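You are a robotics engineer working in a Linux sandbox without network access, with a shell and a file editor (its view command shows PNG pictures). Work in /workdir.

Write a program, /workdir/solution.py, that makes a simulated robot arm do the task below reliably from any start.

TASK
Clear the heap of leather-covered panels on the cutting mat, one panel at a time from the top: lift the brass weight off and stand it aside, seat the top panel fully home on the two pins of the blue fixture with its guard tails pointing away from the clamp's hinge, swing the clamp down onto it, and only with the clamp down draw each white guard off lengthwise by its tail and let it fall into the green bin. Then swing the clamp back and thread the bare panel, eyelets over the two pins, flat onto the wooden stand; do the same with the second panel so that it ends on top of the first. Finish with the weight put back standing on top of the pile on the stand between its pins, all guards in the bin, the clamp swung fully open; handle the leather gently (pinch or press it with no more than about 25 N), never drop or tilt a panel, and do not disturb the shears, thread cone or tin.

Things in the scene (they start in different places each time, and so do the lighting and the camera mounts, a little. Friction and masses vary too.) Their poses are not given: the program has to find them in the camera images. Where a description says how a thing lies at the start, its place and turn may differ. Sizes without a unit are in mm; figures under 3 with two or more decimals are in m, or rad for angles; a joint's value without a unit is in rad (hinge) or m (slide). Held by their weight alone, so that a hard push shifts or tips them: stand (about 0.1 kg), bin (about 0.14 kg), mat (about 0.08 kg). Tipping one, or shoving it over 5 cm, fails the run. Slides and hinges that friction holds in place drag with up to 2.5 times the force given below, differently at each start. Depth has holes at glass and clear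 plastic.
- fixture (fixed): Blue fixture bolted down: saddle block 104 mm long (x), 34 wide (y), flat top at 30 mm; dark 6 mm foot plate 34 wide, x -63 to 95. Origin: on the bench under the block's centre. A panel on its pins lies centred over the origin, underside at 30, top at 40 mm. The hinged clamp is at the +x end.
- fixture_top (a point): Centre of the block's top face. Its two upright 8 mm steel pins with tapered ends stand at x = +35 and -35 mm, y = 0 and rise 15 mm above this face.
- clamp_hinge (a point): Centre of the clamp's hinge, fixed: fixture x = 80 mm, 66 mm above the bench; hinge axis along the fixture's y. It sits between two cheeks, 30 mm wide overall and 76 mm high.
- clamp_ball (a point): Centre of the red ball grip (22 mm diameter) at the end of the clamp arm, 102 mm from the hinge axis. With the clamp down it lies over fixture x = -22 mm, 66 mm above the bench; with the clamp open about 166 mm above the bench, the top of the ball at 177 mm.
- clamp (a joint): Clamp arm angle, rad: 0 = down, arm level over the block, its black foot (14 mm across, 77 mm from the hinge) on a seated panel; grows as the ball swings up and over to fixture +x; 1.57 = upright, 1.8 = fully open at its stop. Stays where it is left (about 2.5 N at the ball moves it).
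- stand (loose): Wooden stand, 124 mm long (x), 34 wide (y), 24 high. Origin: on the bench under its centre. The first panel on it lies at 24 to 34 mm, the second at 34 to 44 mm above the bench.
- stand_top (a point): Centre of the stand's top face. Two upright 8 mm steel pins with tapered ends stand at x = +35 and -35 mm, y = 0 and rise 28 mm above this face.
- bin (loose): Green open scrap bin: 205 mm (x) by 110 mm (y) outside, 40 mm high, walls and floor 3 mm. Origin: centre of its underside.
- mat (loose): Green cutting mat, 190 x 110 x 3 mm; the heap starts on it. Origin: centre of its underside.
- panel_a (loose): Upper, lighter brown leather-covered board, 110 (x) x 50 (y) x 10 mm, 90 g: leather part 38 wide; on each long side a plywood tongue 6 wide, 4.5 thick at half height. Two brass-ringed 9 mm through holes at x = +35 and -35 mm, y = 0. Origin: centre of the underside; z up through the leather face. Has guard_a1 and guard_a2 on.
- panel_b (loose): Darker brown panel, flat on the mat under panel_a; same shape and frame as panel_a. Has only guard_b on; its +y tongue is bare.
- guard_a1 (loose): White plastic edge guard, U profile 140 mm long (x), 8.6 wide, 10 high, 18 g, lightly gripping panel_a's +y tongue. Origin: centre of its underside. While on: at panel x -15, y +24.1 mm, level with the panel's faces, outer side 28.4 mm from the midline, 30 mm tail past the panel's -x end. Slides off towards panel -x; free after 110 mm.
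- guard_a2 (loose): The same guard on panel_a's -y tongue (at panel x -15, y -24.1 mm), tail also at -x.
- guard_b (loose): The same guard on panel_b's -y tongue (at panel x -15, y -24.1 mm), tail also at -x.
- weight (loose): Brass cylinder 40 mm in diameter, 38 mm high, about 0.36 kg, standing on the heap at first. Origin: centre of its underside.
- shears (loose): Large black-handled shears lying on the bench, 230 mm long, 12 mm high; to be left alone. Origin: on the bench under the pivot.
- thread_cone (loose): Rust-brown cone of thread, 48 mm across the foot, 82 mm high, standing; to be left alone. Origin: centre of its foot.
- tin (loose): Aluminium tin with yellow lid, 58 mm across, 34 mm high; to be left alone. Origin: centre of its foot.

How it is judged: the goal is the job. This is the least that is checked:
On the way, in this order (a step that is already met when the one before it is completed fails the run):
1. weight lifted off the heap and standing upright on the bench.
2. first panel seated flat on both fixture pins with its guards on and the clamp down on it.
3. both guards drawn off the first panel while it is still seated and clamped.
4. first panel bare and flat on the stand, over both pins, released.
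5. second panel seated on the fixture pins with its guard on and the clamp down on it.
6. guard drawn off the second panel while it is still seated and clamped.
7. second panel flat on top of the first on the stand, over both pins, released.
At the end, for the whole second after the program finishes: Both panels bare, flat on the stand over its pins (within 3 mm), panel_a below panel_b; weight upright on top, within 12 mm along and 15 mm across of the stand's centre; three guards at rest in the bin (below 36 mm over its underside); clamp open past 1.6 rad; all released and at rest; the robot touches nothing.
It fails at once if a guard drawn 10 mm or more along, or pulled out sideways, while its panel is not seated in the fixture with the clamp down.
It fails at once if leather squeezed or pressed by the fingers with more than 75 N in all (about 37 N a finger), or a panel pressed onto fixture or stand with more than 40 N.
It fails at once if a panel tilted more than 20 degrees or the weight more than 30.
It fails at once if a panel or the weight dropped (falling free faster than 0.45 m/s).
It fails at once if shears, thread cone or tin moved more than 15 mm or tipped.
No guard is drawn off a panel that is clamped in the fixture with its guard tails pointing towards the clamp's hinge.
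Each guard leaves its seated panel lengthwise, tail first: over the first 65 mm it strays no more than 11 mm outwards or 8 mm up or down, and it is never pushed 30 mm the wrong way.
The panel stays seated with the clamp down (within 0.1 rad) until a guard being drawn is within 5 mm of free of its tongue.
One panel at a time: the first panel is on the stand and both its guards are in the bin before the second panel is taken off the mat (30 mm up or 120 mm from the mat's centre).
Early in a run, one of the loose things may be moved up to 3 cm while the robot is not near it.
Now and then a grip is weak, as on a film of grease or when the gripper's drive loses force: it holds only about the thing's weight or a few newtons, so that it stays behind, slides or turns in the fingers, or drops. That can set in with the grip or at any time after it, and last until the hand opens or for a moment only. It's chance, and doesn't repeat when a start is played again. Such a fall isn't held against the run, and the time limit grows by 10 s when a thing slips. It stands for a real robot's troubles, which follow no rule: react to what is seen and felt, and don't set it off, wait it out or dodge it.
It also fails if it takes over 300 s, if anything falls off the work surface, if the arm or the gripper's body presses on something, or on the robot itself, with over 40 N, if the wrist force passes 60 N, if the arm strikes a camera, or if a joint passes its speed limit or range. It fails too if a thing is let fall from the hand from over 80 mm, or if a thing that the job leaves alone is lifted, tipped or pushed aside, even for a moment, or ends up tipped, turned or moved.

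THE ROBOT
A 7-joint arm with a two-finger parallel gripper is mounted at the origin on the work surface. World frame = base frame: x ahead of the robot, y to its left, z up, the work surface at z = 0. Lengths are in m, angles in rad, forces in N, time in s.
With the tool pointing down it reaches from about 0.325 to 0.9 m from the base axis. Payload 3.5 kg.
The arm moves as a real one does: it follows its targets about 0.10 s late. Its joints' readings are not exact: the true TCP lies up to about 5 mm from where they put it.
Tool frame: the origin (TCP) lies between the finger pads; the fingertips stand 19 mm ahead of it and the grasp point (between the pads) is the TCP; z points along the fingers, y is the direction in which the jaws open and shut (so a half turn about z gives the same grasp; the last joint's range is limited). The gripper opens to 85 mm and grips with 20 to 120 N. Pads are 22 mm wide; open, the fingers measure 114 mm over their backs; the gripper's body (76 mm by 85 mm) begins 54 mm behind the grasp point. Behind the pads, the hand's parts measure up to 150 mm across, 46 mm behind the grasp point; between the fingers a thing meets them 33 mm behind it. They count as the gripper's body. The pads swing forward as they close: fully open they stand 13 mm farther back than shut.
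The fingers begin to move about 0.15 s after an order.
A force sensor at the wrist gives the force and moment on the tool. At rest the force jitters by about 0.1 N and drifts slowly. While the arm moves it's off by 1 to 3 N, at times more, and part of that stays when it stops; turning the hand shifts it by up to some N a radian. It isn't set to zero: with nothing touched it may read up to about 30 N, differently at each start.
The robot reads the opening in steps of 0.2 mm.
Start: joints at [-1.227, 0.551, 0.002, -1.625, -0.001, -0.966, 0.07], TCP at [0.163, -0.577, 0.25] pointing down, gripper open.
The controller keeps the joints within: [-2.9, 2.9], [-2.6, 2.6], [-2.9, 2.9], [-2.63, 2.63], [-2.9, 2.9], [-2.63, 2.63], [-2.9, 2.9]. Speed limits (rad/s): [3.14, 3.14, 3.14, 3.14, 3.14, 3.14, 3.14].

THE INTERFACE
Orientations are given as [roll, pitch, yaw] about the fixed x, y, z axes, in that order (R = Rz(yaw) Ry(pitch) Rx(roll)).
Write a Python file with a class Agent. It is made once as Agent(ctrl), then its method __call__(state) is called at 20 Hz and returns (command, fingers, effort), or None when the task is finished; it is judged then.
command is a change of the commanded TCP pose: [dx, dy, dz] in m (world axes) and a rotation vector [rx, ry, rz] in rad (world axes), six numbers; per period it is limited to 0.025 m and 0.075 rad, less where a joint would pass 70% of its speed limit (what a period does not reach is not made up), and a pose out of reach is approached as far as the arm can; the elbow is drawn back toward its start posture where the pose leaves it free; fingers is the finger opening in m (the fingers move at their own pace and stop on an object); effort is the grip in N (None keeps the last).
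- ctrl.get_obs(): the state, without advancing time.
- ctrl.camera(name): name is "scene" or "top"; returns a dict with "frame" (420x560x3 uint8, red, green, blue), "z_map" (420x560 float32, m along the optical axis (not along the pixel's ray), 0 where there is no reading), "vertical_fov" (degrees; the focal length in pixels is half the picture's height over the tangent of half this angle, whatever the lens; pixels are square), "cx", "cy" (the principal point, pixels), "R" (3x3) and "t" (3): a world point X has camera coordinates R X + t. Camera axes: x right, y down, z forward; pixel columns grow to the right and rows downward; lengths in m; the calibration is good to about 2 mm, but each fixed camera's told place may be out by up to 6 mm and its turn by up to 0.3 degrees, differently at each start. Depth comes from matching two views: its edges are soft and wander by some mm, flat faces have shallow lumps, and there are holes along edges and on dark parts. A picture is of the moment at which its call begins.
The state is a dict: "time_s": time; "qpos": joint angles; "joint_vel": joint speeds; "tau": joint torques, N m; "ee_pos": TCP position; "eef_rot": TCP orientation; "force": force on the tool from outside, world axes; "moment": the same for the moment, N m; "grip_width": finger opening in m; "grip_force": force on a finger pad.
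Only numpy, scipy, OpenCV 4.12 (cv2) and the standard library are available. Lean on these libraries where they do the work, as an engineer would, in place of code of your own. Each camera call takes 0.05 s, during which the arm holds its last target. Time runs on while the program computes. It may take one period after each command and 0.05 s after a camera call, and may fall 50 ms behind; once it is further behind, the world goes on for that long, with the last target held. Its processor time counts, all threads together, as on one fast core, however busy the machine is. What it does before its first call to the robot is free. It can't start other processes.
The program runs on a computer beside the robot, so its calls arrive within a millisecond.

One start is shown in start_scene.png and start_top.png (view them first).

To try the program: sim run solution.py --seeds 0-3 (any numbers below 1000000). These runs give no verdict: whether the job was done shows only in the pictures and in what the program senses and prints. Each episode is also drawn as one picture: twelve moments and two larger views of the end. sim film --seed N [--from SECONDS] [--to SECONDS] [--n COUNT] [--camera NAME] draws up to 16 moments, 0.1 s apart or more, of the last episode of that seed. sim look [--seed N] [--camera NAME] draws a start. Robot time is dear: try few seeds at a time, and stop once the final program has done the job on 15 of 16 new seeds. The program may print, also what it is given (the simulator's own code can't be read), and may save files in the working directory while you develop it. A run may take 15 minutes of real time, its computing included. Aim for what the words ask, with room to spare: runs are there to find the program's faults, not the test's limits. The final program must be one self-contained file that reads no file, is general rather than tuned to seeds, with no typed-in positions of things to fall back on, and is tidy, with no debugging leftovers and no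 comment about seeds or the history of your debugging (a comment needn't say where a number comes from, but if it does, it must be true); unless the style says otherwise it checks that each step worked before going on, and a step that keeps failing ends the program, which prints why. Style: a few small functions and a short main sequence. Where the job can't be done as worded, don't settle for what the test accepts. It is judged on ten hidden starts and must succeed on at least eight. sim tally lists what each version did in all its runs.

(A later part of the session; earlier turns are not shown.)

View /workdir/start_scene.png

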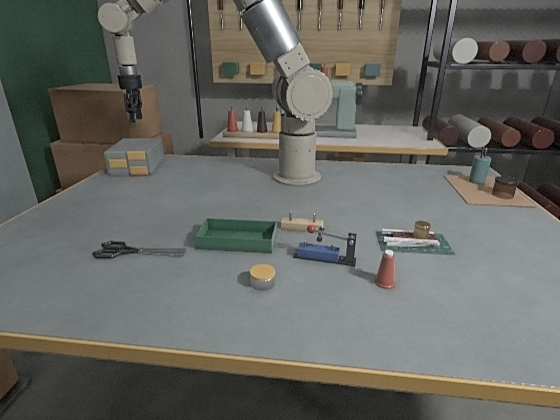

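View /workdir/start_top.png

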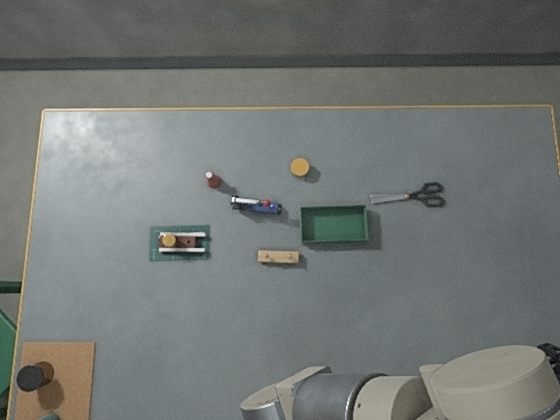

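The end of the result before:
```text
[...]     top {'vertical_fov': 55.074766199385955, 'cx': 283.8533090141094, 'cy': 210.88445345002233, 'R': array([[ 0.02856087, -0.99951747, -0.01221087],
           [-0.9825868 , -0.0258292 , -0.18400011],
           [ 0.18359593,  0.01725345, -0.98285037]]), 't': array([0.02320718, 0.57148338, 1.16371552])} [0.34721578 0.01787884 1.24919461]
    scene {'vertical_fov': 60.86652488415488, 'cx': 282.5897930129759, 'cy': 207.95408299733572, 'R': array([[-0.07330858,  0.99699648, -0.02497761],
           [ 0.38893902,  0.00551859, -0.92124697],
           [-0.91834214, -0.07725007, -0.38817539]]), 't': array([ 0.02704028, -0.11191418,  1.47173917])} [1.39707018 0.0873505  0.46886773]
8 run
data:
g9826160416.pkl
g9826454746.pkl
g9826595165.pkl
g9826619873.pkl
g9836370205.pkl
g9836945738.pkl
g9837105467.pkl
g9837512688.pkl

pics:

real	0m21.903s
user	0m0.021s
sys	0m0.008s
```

```bash
cd /workdir; i=0; for f in 9826619873 9826160416 9826454746 9826595165 9836370205 9836945738 9837105467 9837512688; do mv data/g$f.pkl data/s$i.pkl; i=$((i+1)); done
cat > v.py <<'E'
import pickle,numpy as np,cv2
def load(i): return pickle.load(open(f'data/s{i}.pkl','rb'))
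def avg(fr): 
    im=np.mean([c['frame'] for c in fr],0); z=np.array([c['z_map'] for c in fr]); n=(z>0).sum(0)
    return im, z.sum(0)/np.maximum(n,1)
def cloud(c,z):
    f=210/np.tan(np.radians(c['vertical_fov'])/2); v,u=np.mgrid[:420,:560]
    P=np.stack([(u-c['cx'])/f*z,(v-c['cy'])/f*z,z],-1)
    return (P-c['t'])@c['R']
if __name__=='__main__':
    ims=[]
    for i in range(8):
        d=load(i); im,z=avg(d['top']); ims.append(cv2.resize(im[120:320,100:480].astype(np.uint8),None,fx=2,fy=2,interpolation=cv2.INTER_CUBIC))
    cv2.imwrite('a.png',np.vstack([np.hstack(ims[i:i+2]) for i in (0,2,4,6)])[...,::-1])
    d=load(0); rows=[]
    for n,sl in (('top',np.s_[160:280,140:380]),('scene',np.s_[190:310,230:470])):
        im,z=avg(d[n]); P=cloud(d[n][0],z); h=cv2.applyColorMap(np.clip((P[...,2]+.01)/.09*255,0,255).astype(np.uint8),cv2.COLORMAP_TURBO); h[z==0]=0
        cv2.imwrite(f'b_{n}.png',cv2.resize(np.vstack([im[sl].astype(np.uint8)[...,::-1],h[sl]]),None,fx=6,fy=6,interpolation=cv2.INTER_NEAREST))
        zz=np.array([c['z_map'][sl] for c in d[n]]); print(np.median(zz.std(0)), np.median(np.std([c['frame'][sl] for c in d[n]],0)))
E
python3 v.py
```

View /workdir/a.png

View /workdir/b_top.png

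View /workdir/b_scene.png

```text
0.002649189 2.29128784747792
0.0026509478 1.4086784586980805
```

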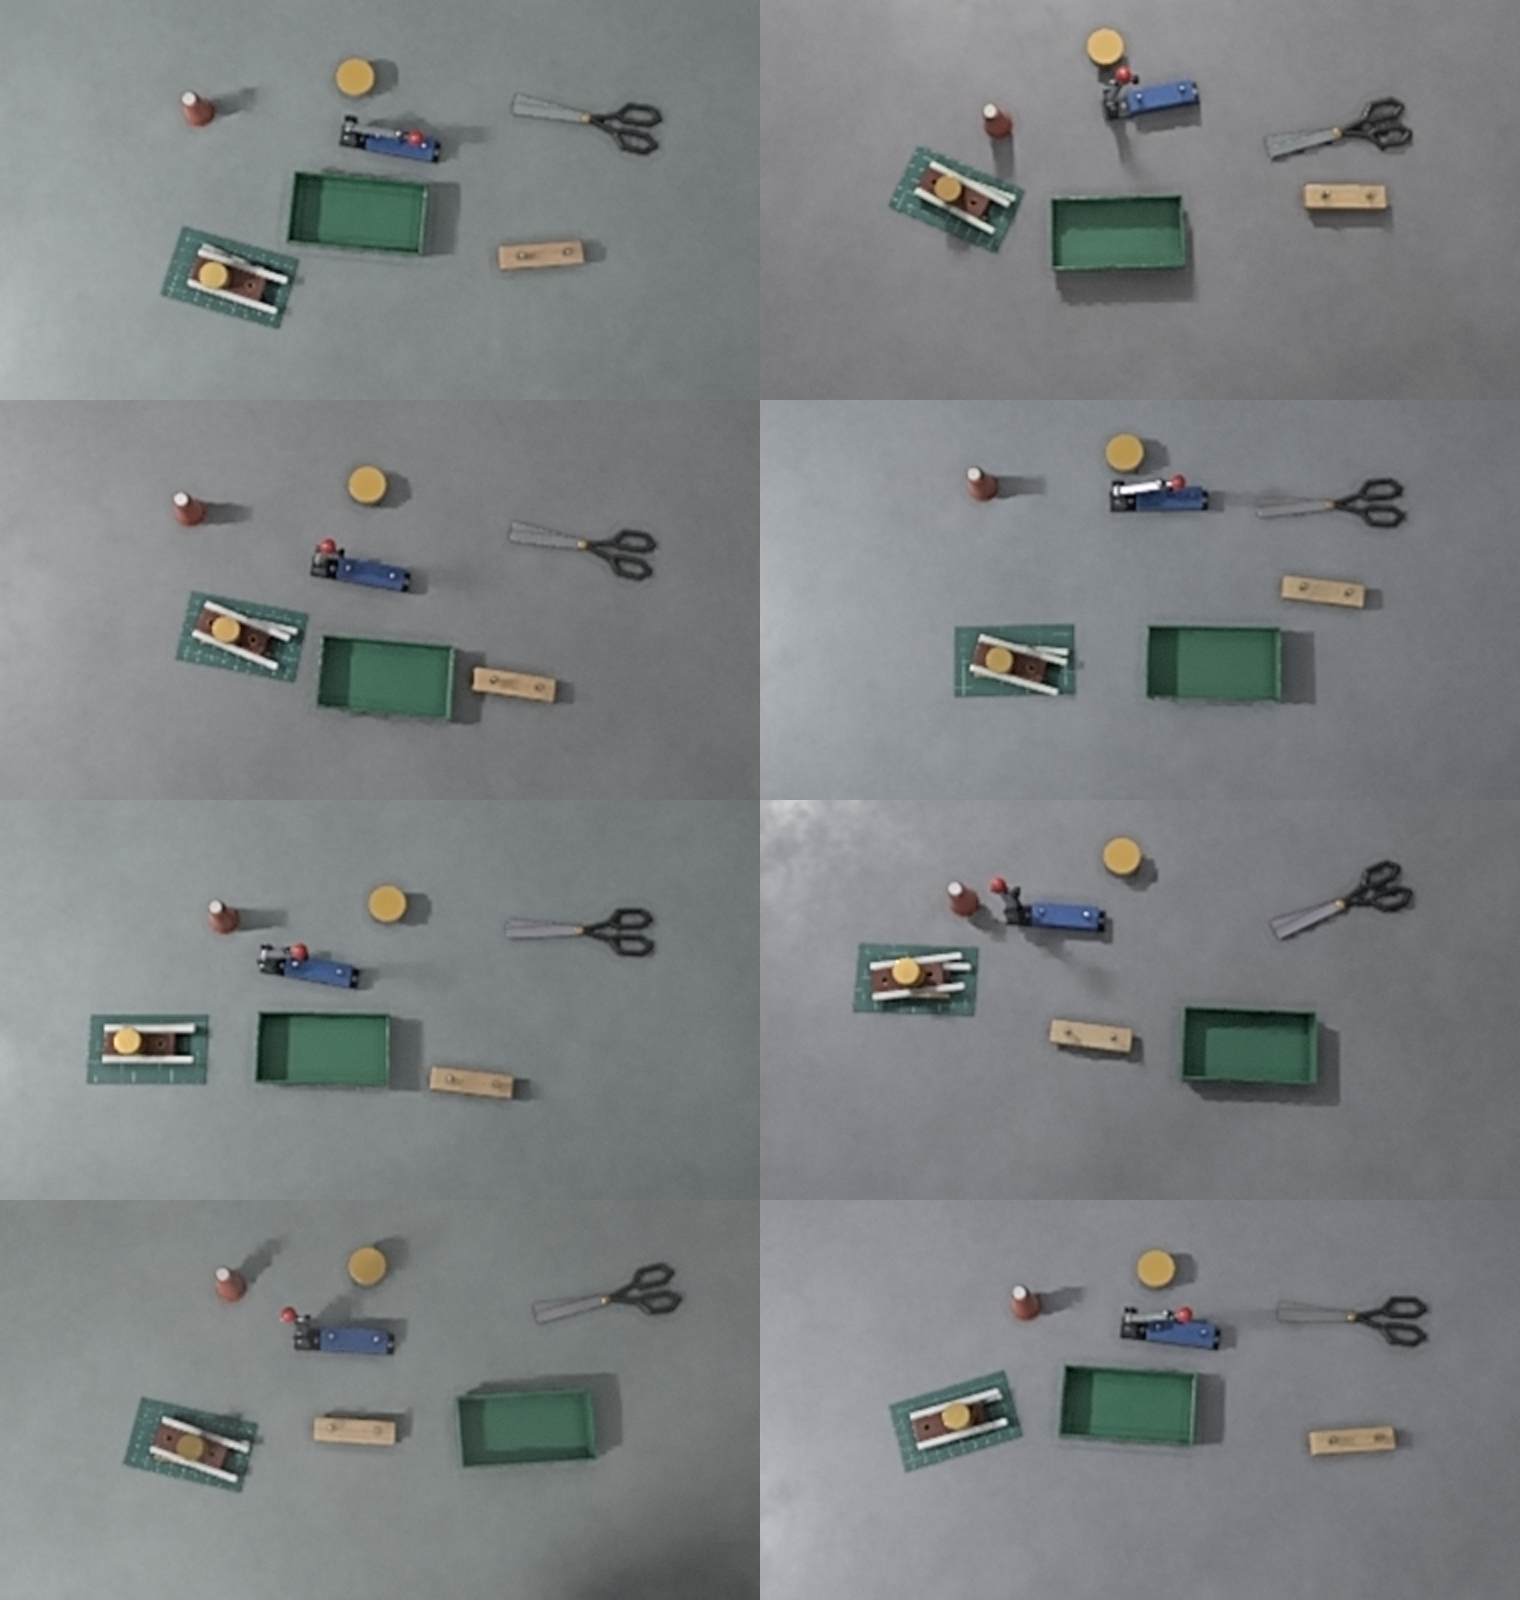

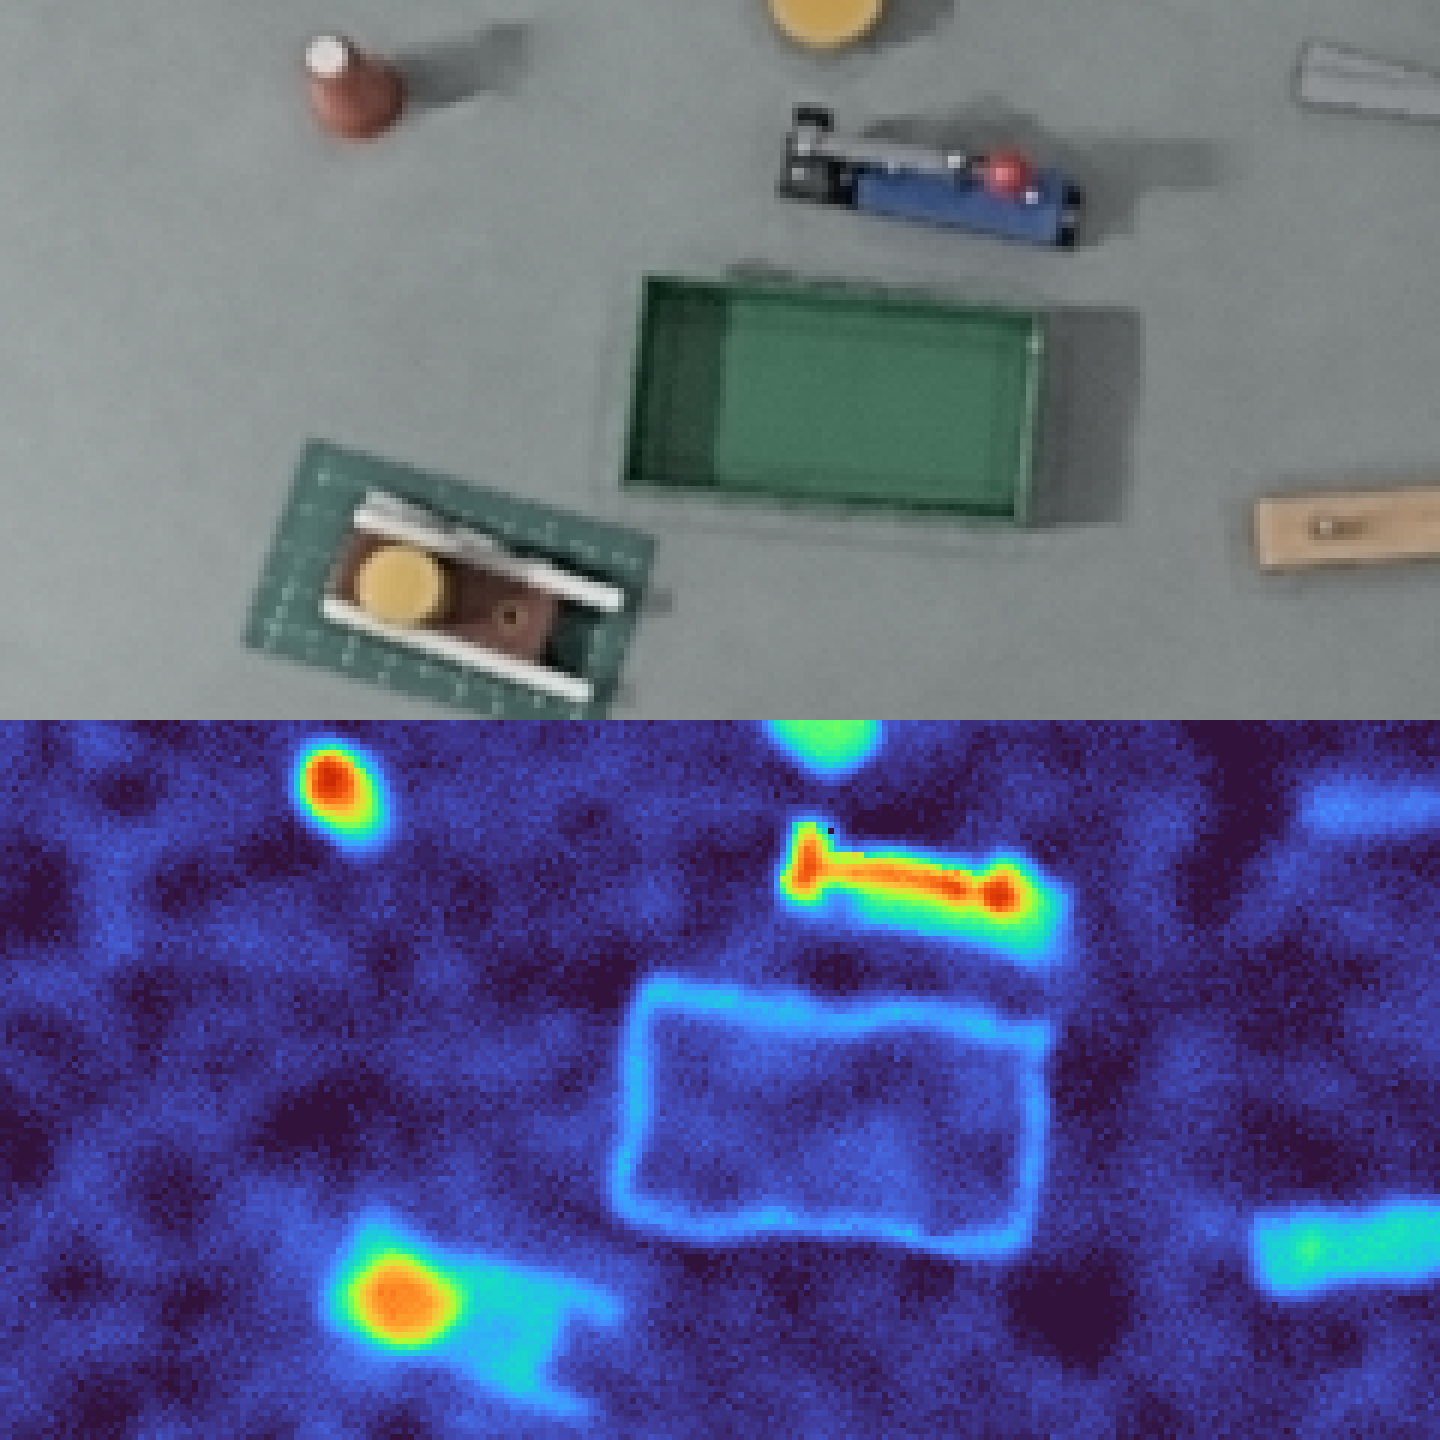

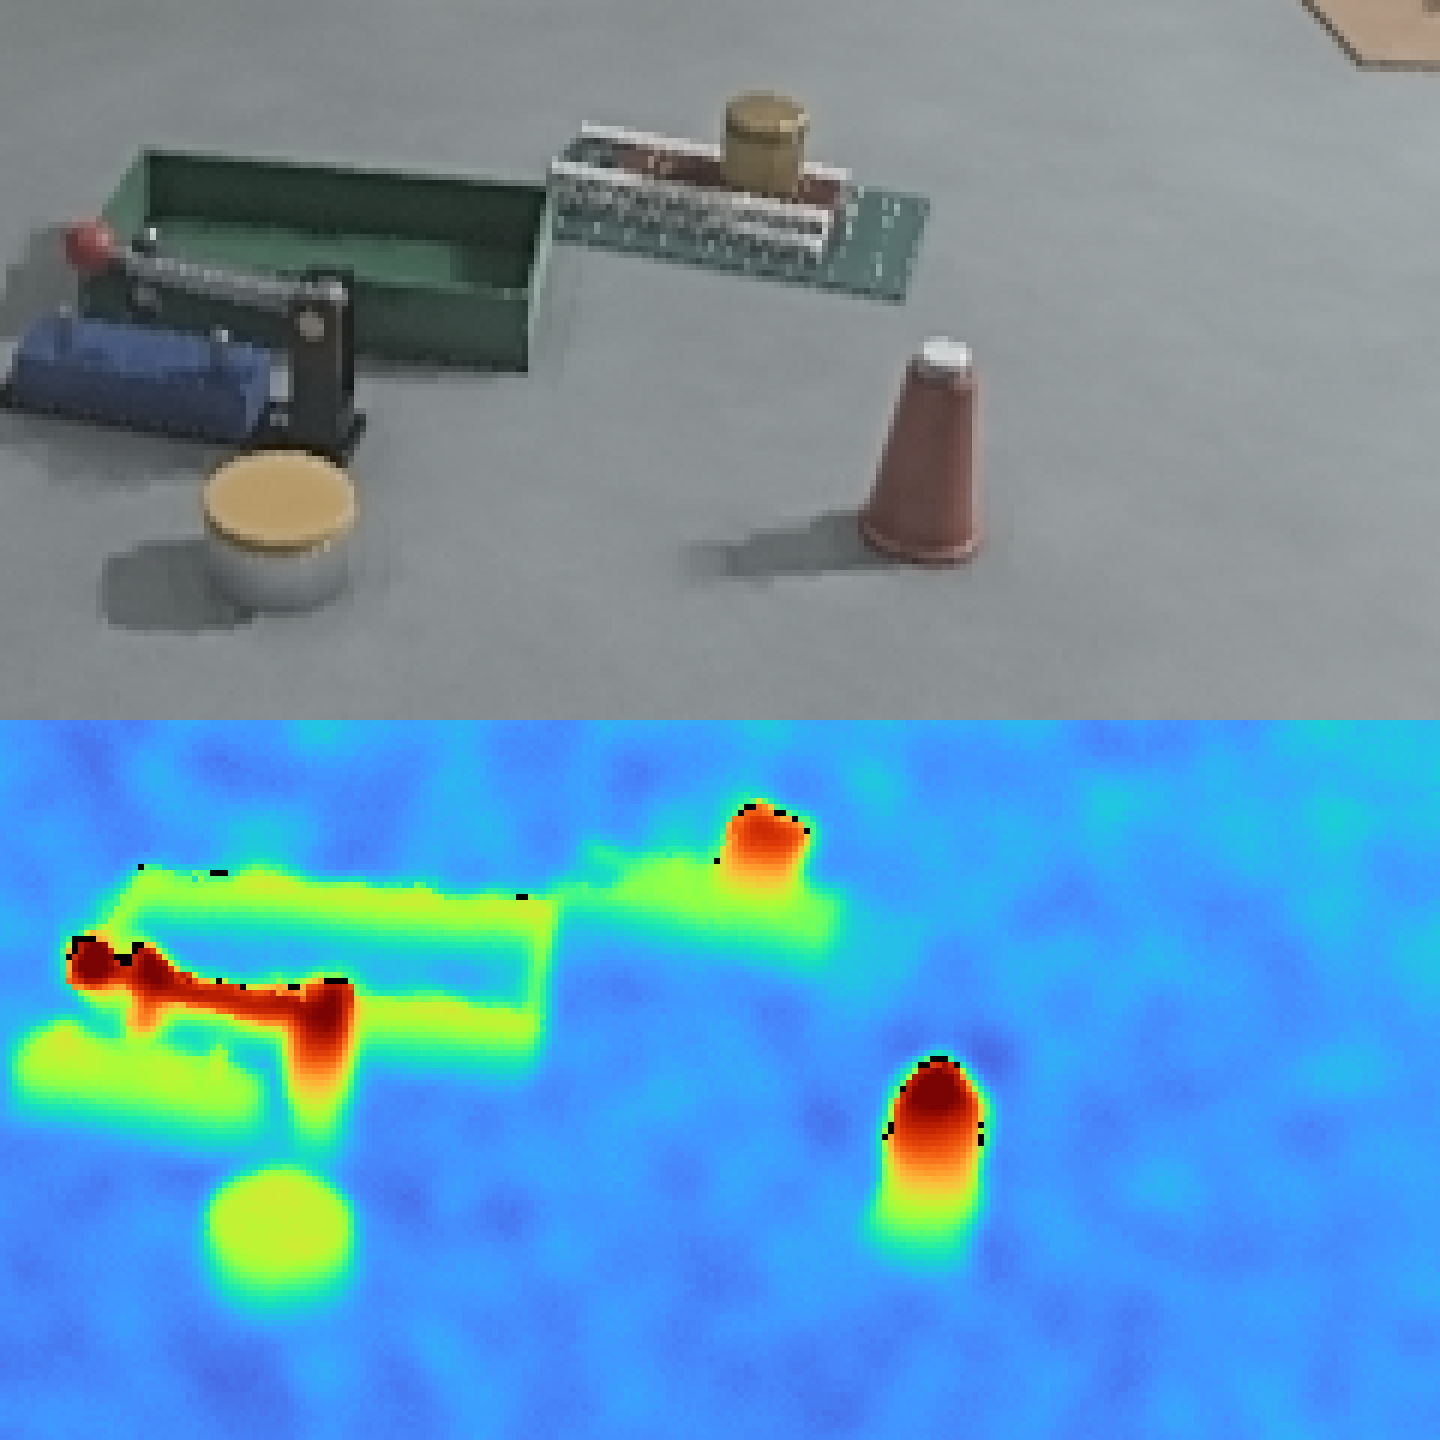

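```bash
cd /workdir; time sim look --seed 8 --camera top; ls pics; python3 -c "
import cv2
a=cv2.imread('start_top.png')[150:290,130:460]; b=cv2.imread('start_scene.png')[180:320,130:460]
import numpy as np
cv2.imwrite('a.png',cv2.resize(np.vstack([a,b]),None,fx=4,fy=4,interpolation=cv2.INTER_CUBIC))"
```

View /workdir/a.png

```text
picture: /workdir/pics/look_1.png
look_1.png

real	0m2.550s
user	0m0.031s
sys	0m0.004s
```

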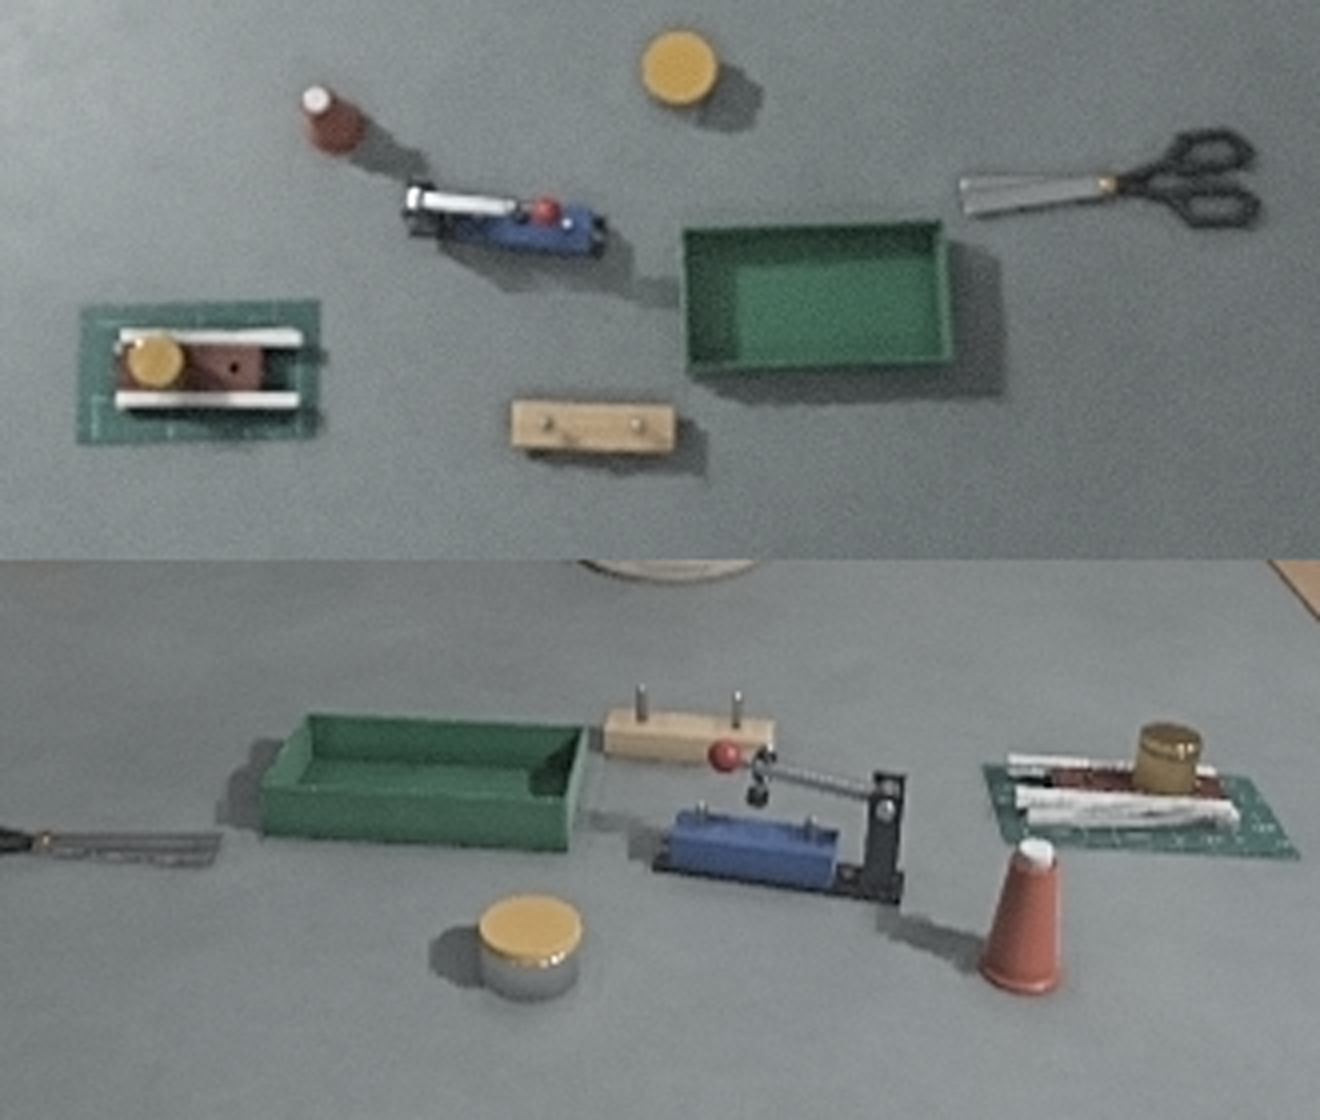

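```bash
cd /workdir; for s in $(seq 9 47); do sim look --seed $s --camera top >/dev/null; done; ls pics | wc -l; python3 -c "
import cv2,numpy as np
ims=[]
for i in range(1,41):
    a=cv2.imread(f'pics/look_{i}.png'); 
    if i==1: print(a.shape)
    a=a[120:320,100:480].copy(); cv2.putText(a,str(i+7),(3,15),0,.5,(255,255,255)); ims.append(a)
cv2.imwrite('a.png',np.vstack([np.hstack(ims[i:i+5]) for i in range(0,40,5)]))"
```

View /workdir/a.png

```text
40
(420, 560, 3)
```

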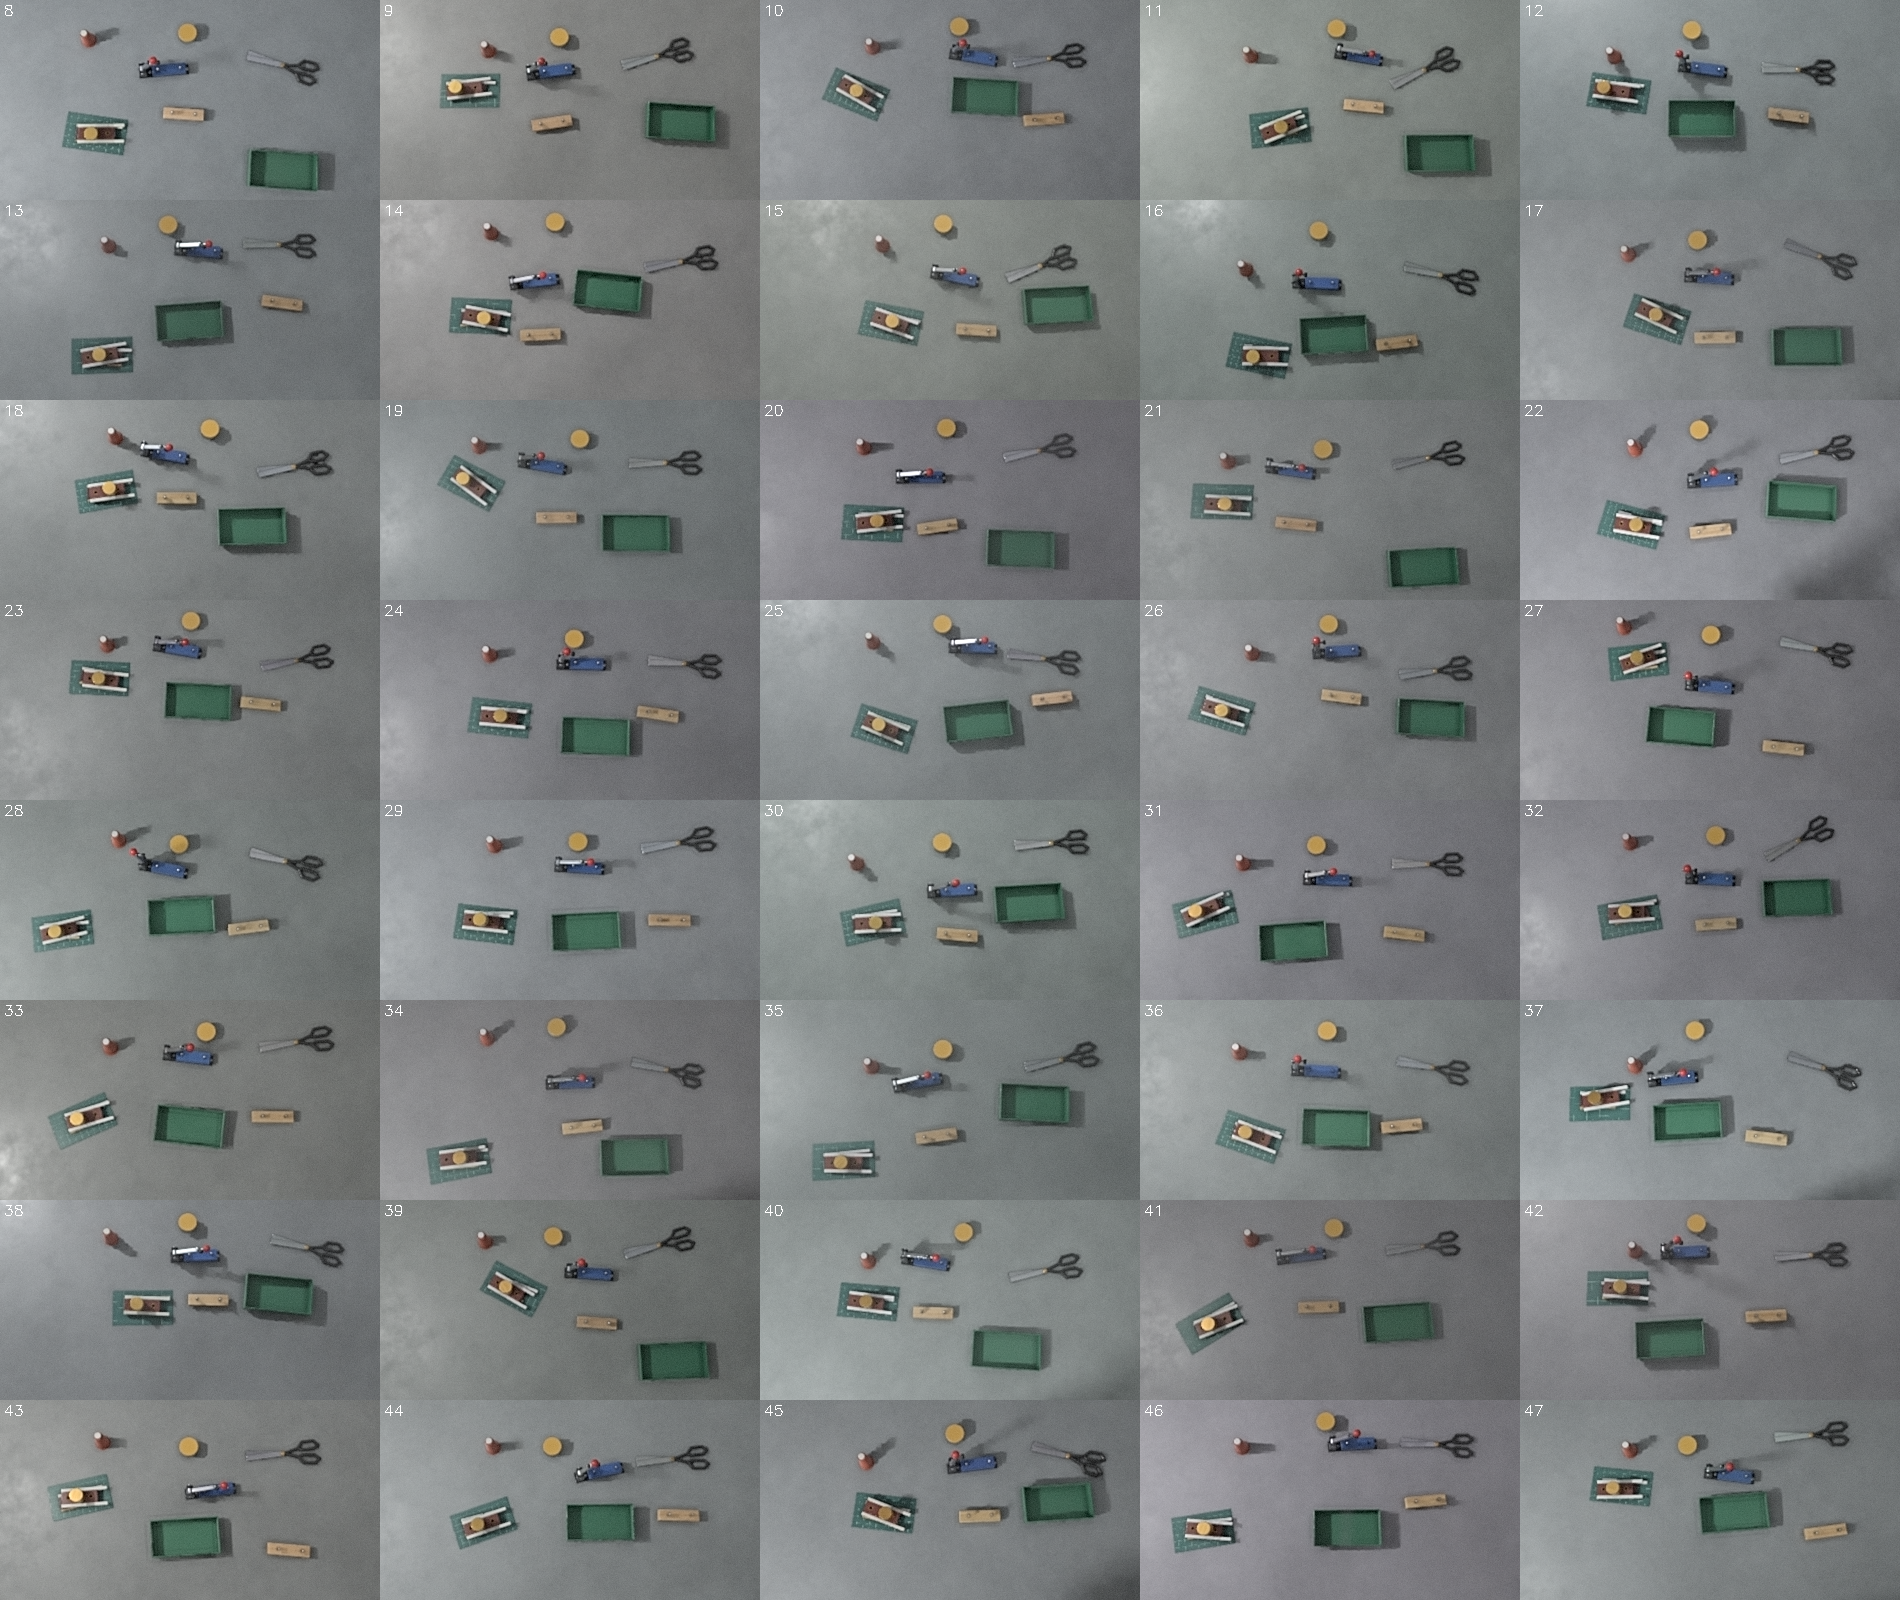

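```bash
cd /workdir; cat > v2.py <<'E'
from v import *
for i in range(8):
    d=load(i)
    for n in ('top','scene'):
        im,z=avg(d[n]); P=cloud(d[n][0],z)
        m=(z>0)&(P[...,0]>.3)&(P[...,0]<.9)&(abs(P[...,1])<.5)&(abs(P[...,2])<.025)
        Q=P[m]; A=np.c_[np.ones(len(Q)),Q[:,0]-.6,Q[:,1],(Q[:,0]-.6)**2,Q[:,1]**2]; k=np.ones(len(Q),bool)
        for _ in range(4):
            c=np.linalg.lstsq(A[k],Q[k,2],rcond=None)[0]; r=Q[:,2]-A@c; k=abs(r)<2.5*r[k].std()
        print(i,n,(c*1e3).round(1),(r[k].std()*1e3).round(1))
    im,z=avg(d['top']); y=im[...,0]-im[...,2]
    us=np.arange(70,530,10); vs=[]
    for u in us:
        col=np.maximum(y[70:140,u]-15,0); vs.append((col**2*np.arange(70,140)).sum()/(col**2).sum())
    print(' edge bow px',np.polyfit((us-300)/230,vs,2).round(2))
# ortho patches
def ortho(c,im,x0,y0,z,h=.12,s=.0005):
    f=210/np.tan(np.radians(c['vertical_fov'])/2)
    gy,gx=np.meshgrid(np.arange(h,-h,-s),np.arange(h*.6,-h*.6,-s))
    P=np.stack([gx+x0,gy+y0,gx*0+z],-1)@c['R'].T+c['t']
    return cv2.remap(im.astype(np.float32),(P[...,0]/P[...,2]*f+c['cx']).astype(np.float32),(P[...,1]/P[...,2]*f+c['cy']).astype(np.float32),cv2.INTER_CUBIC)
pts={0:[(215,278),(395,143),(541,254)],1:[(960-760,195),(1155-760,100),(1345-760,196)],5:[(915-760,178),(1060-760,116),(1090-760,236)],6:[(195,250),(350,140),(355,230)],3:[(1015-760,262),(1165-760,97),(1322-760,192)]}
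rows=[]
for i,ps in pts.items():
    d=load(i); im,z=avg(d['top'][:3]); P=cloud(d['top'][0],z)
    rows.append(np.hstack([ortho(d['top'][0],im,*P[v//2+120,u//2+100,:2],zz) for (u,v),zz in zip(ps,(.023,.03,.024))]))
cv2.imwrite('a.png',np.clip(np.vstack(rows),0,255).astype(np.uint8)[...,::-1])
E
python3 v2.py
```

View /workdir/a.png

```text
0 top [-6.2 -1.8  1.3 -7.5 -1. ] 2.0
0 scene [ 6.9 -5.4  3.6  1.4 -1. ] 1.4
 edge bow px [-3.00e-02 -5.30e-01  9.83e+01]
1 top [ 1.  -2.4  4.6 -9.5 -2.8] 2.2
1 scene [-0.3 -1.5  1.2 -6.7  0.2] 1.6
 edge bow px [ -3.79  -4.76 104.87]
2 top [ 8.1  1.7  0.1 -5.2 -2.4] 2.2
2 scene [-1.2 -2.7  4.2  1.6 -1.1] 1.6
 edge bow px [ -0.     6.05 101.36]
3 top [ 5.9 -2.4 -3.3 -6.5 -1.5] 2.1
3 scene [ 2.  -1.1 -1.9 -0.7 -0.1] 1.6
 edge bow px [-3.12  3.79 95.53]
4 top [-6.6 -2.1  1.9 -4.5  0.4] 2.2
4 scene [ 7.5 -5.4 -1.5 -1.2  3.2] 1.5
 edge bow px [  0.     2.28 104.68]
5 top [ 3.  -1.6  0.4 -8.6  1. ] 2.1
5 scene [  4.3  -2.8  -3.5 -10.7  -1.3] 1.6
 edge bow px [-1.34 -0.85 98.75]
6 top [ 4.5 -0.  -2.6 -6.  -2. ] 2.1
6 scene [ 2.8  0.4  1.1 -5.4 -1.5] 1.5
 edge bow px [-2.0000e-02  1.9200e+00  1.0089e+02]
7 top [ 0.3  3.5 -0.4 -8.9 -0.6] 2.1
7 scene [ 3.7 -4.1  0.7 -3.  -0.7] 1.4
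 edge bow px [-1.000e-02  4.410e+00  1.007e+02]
```

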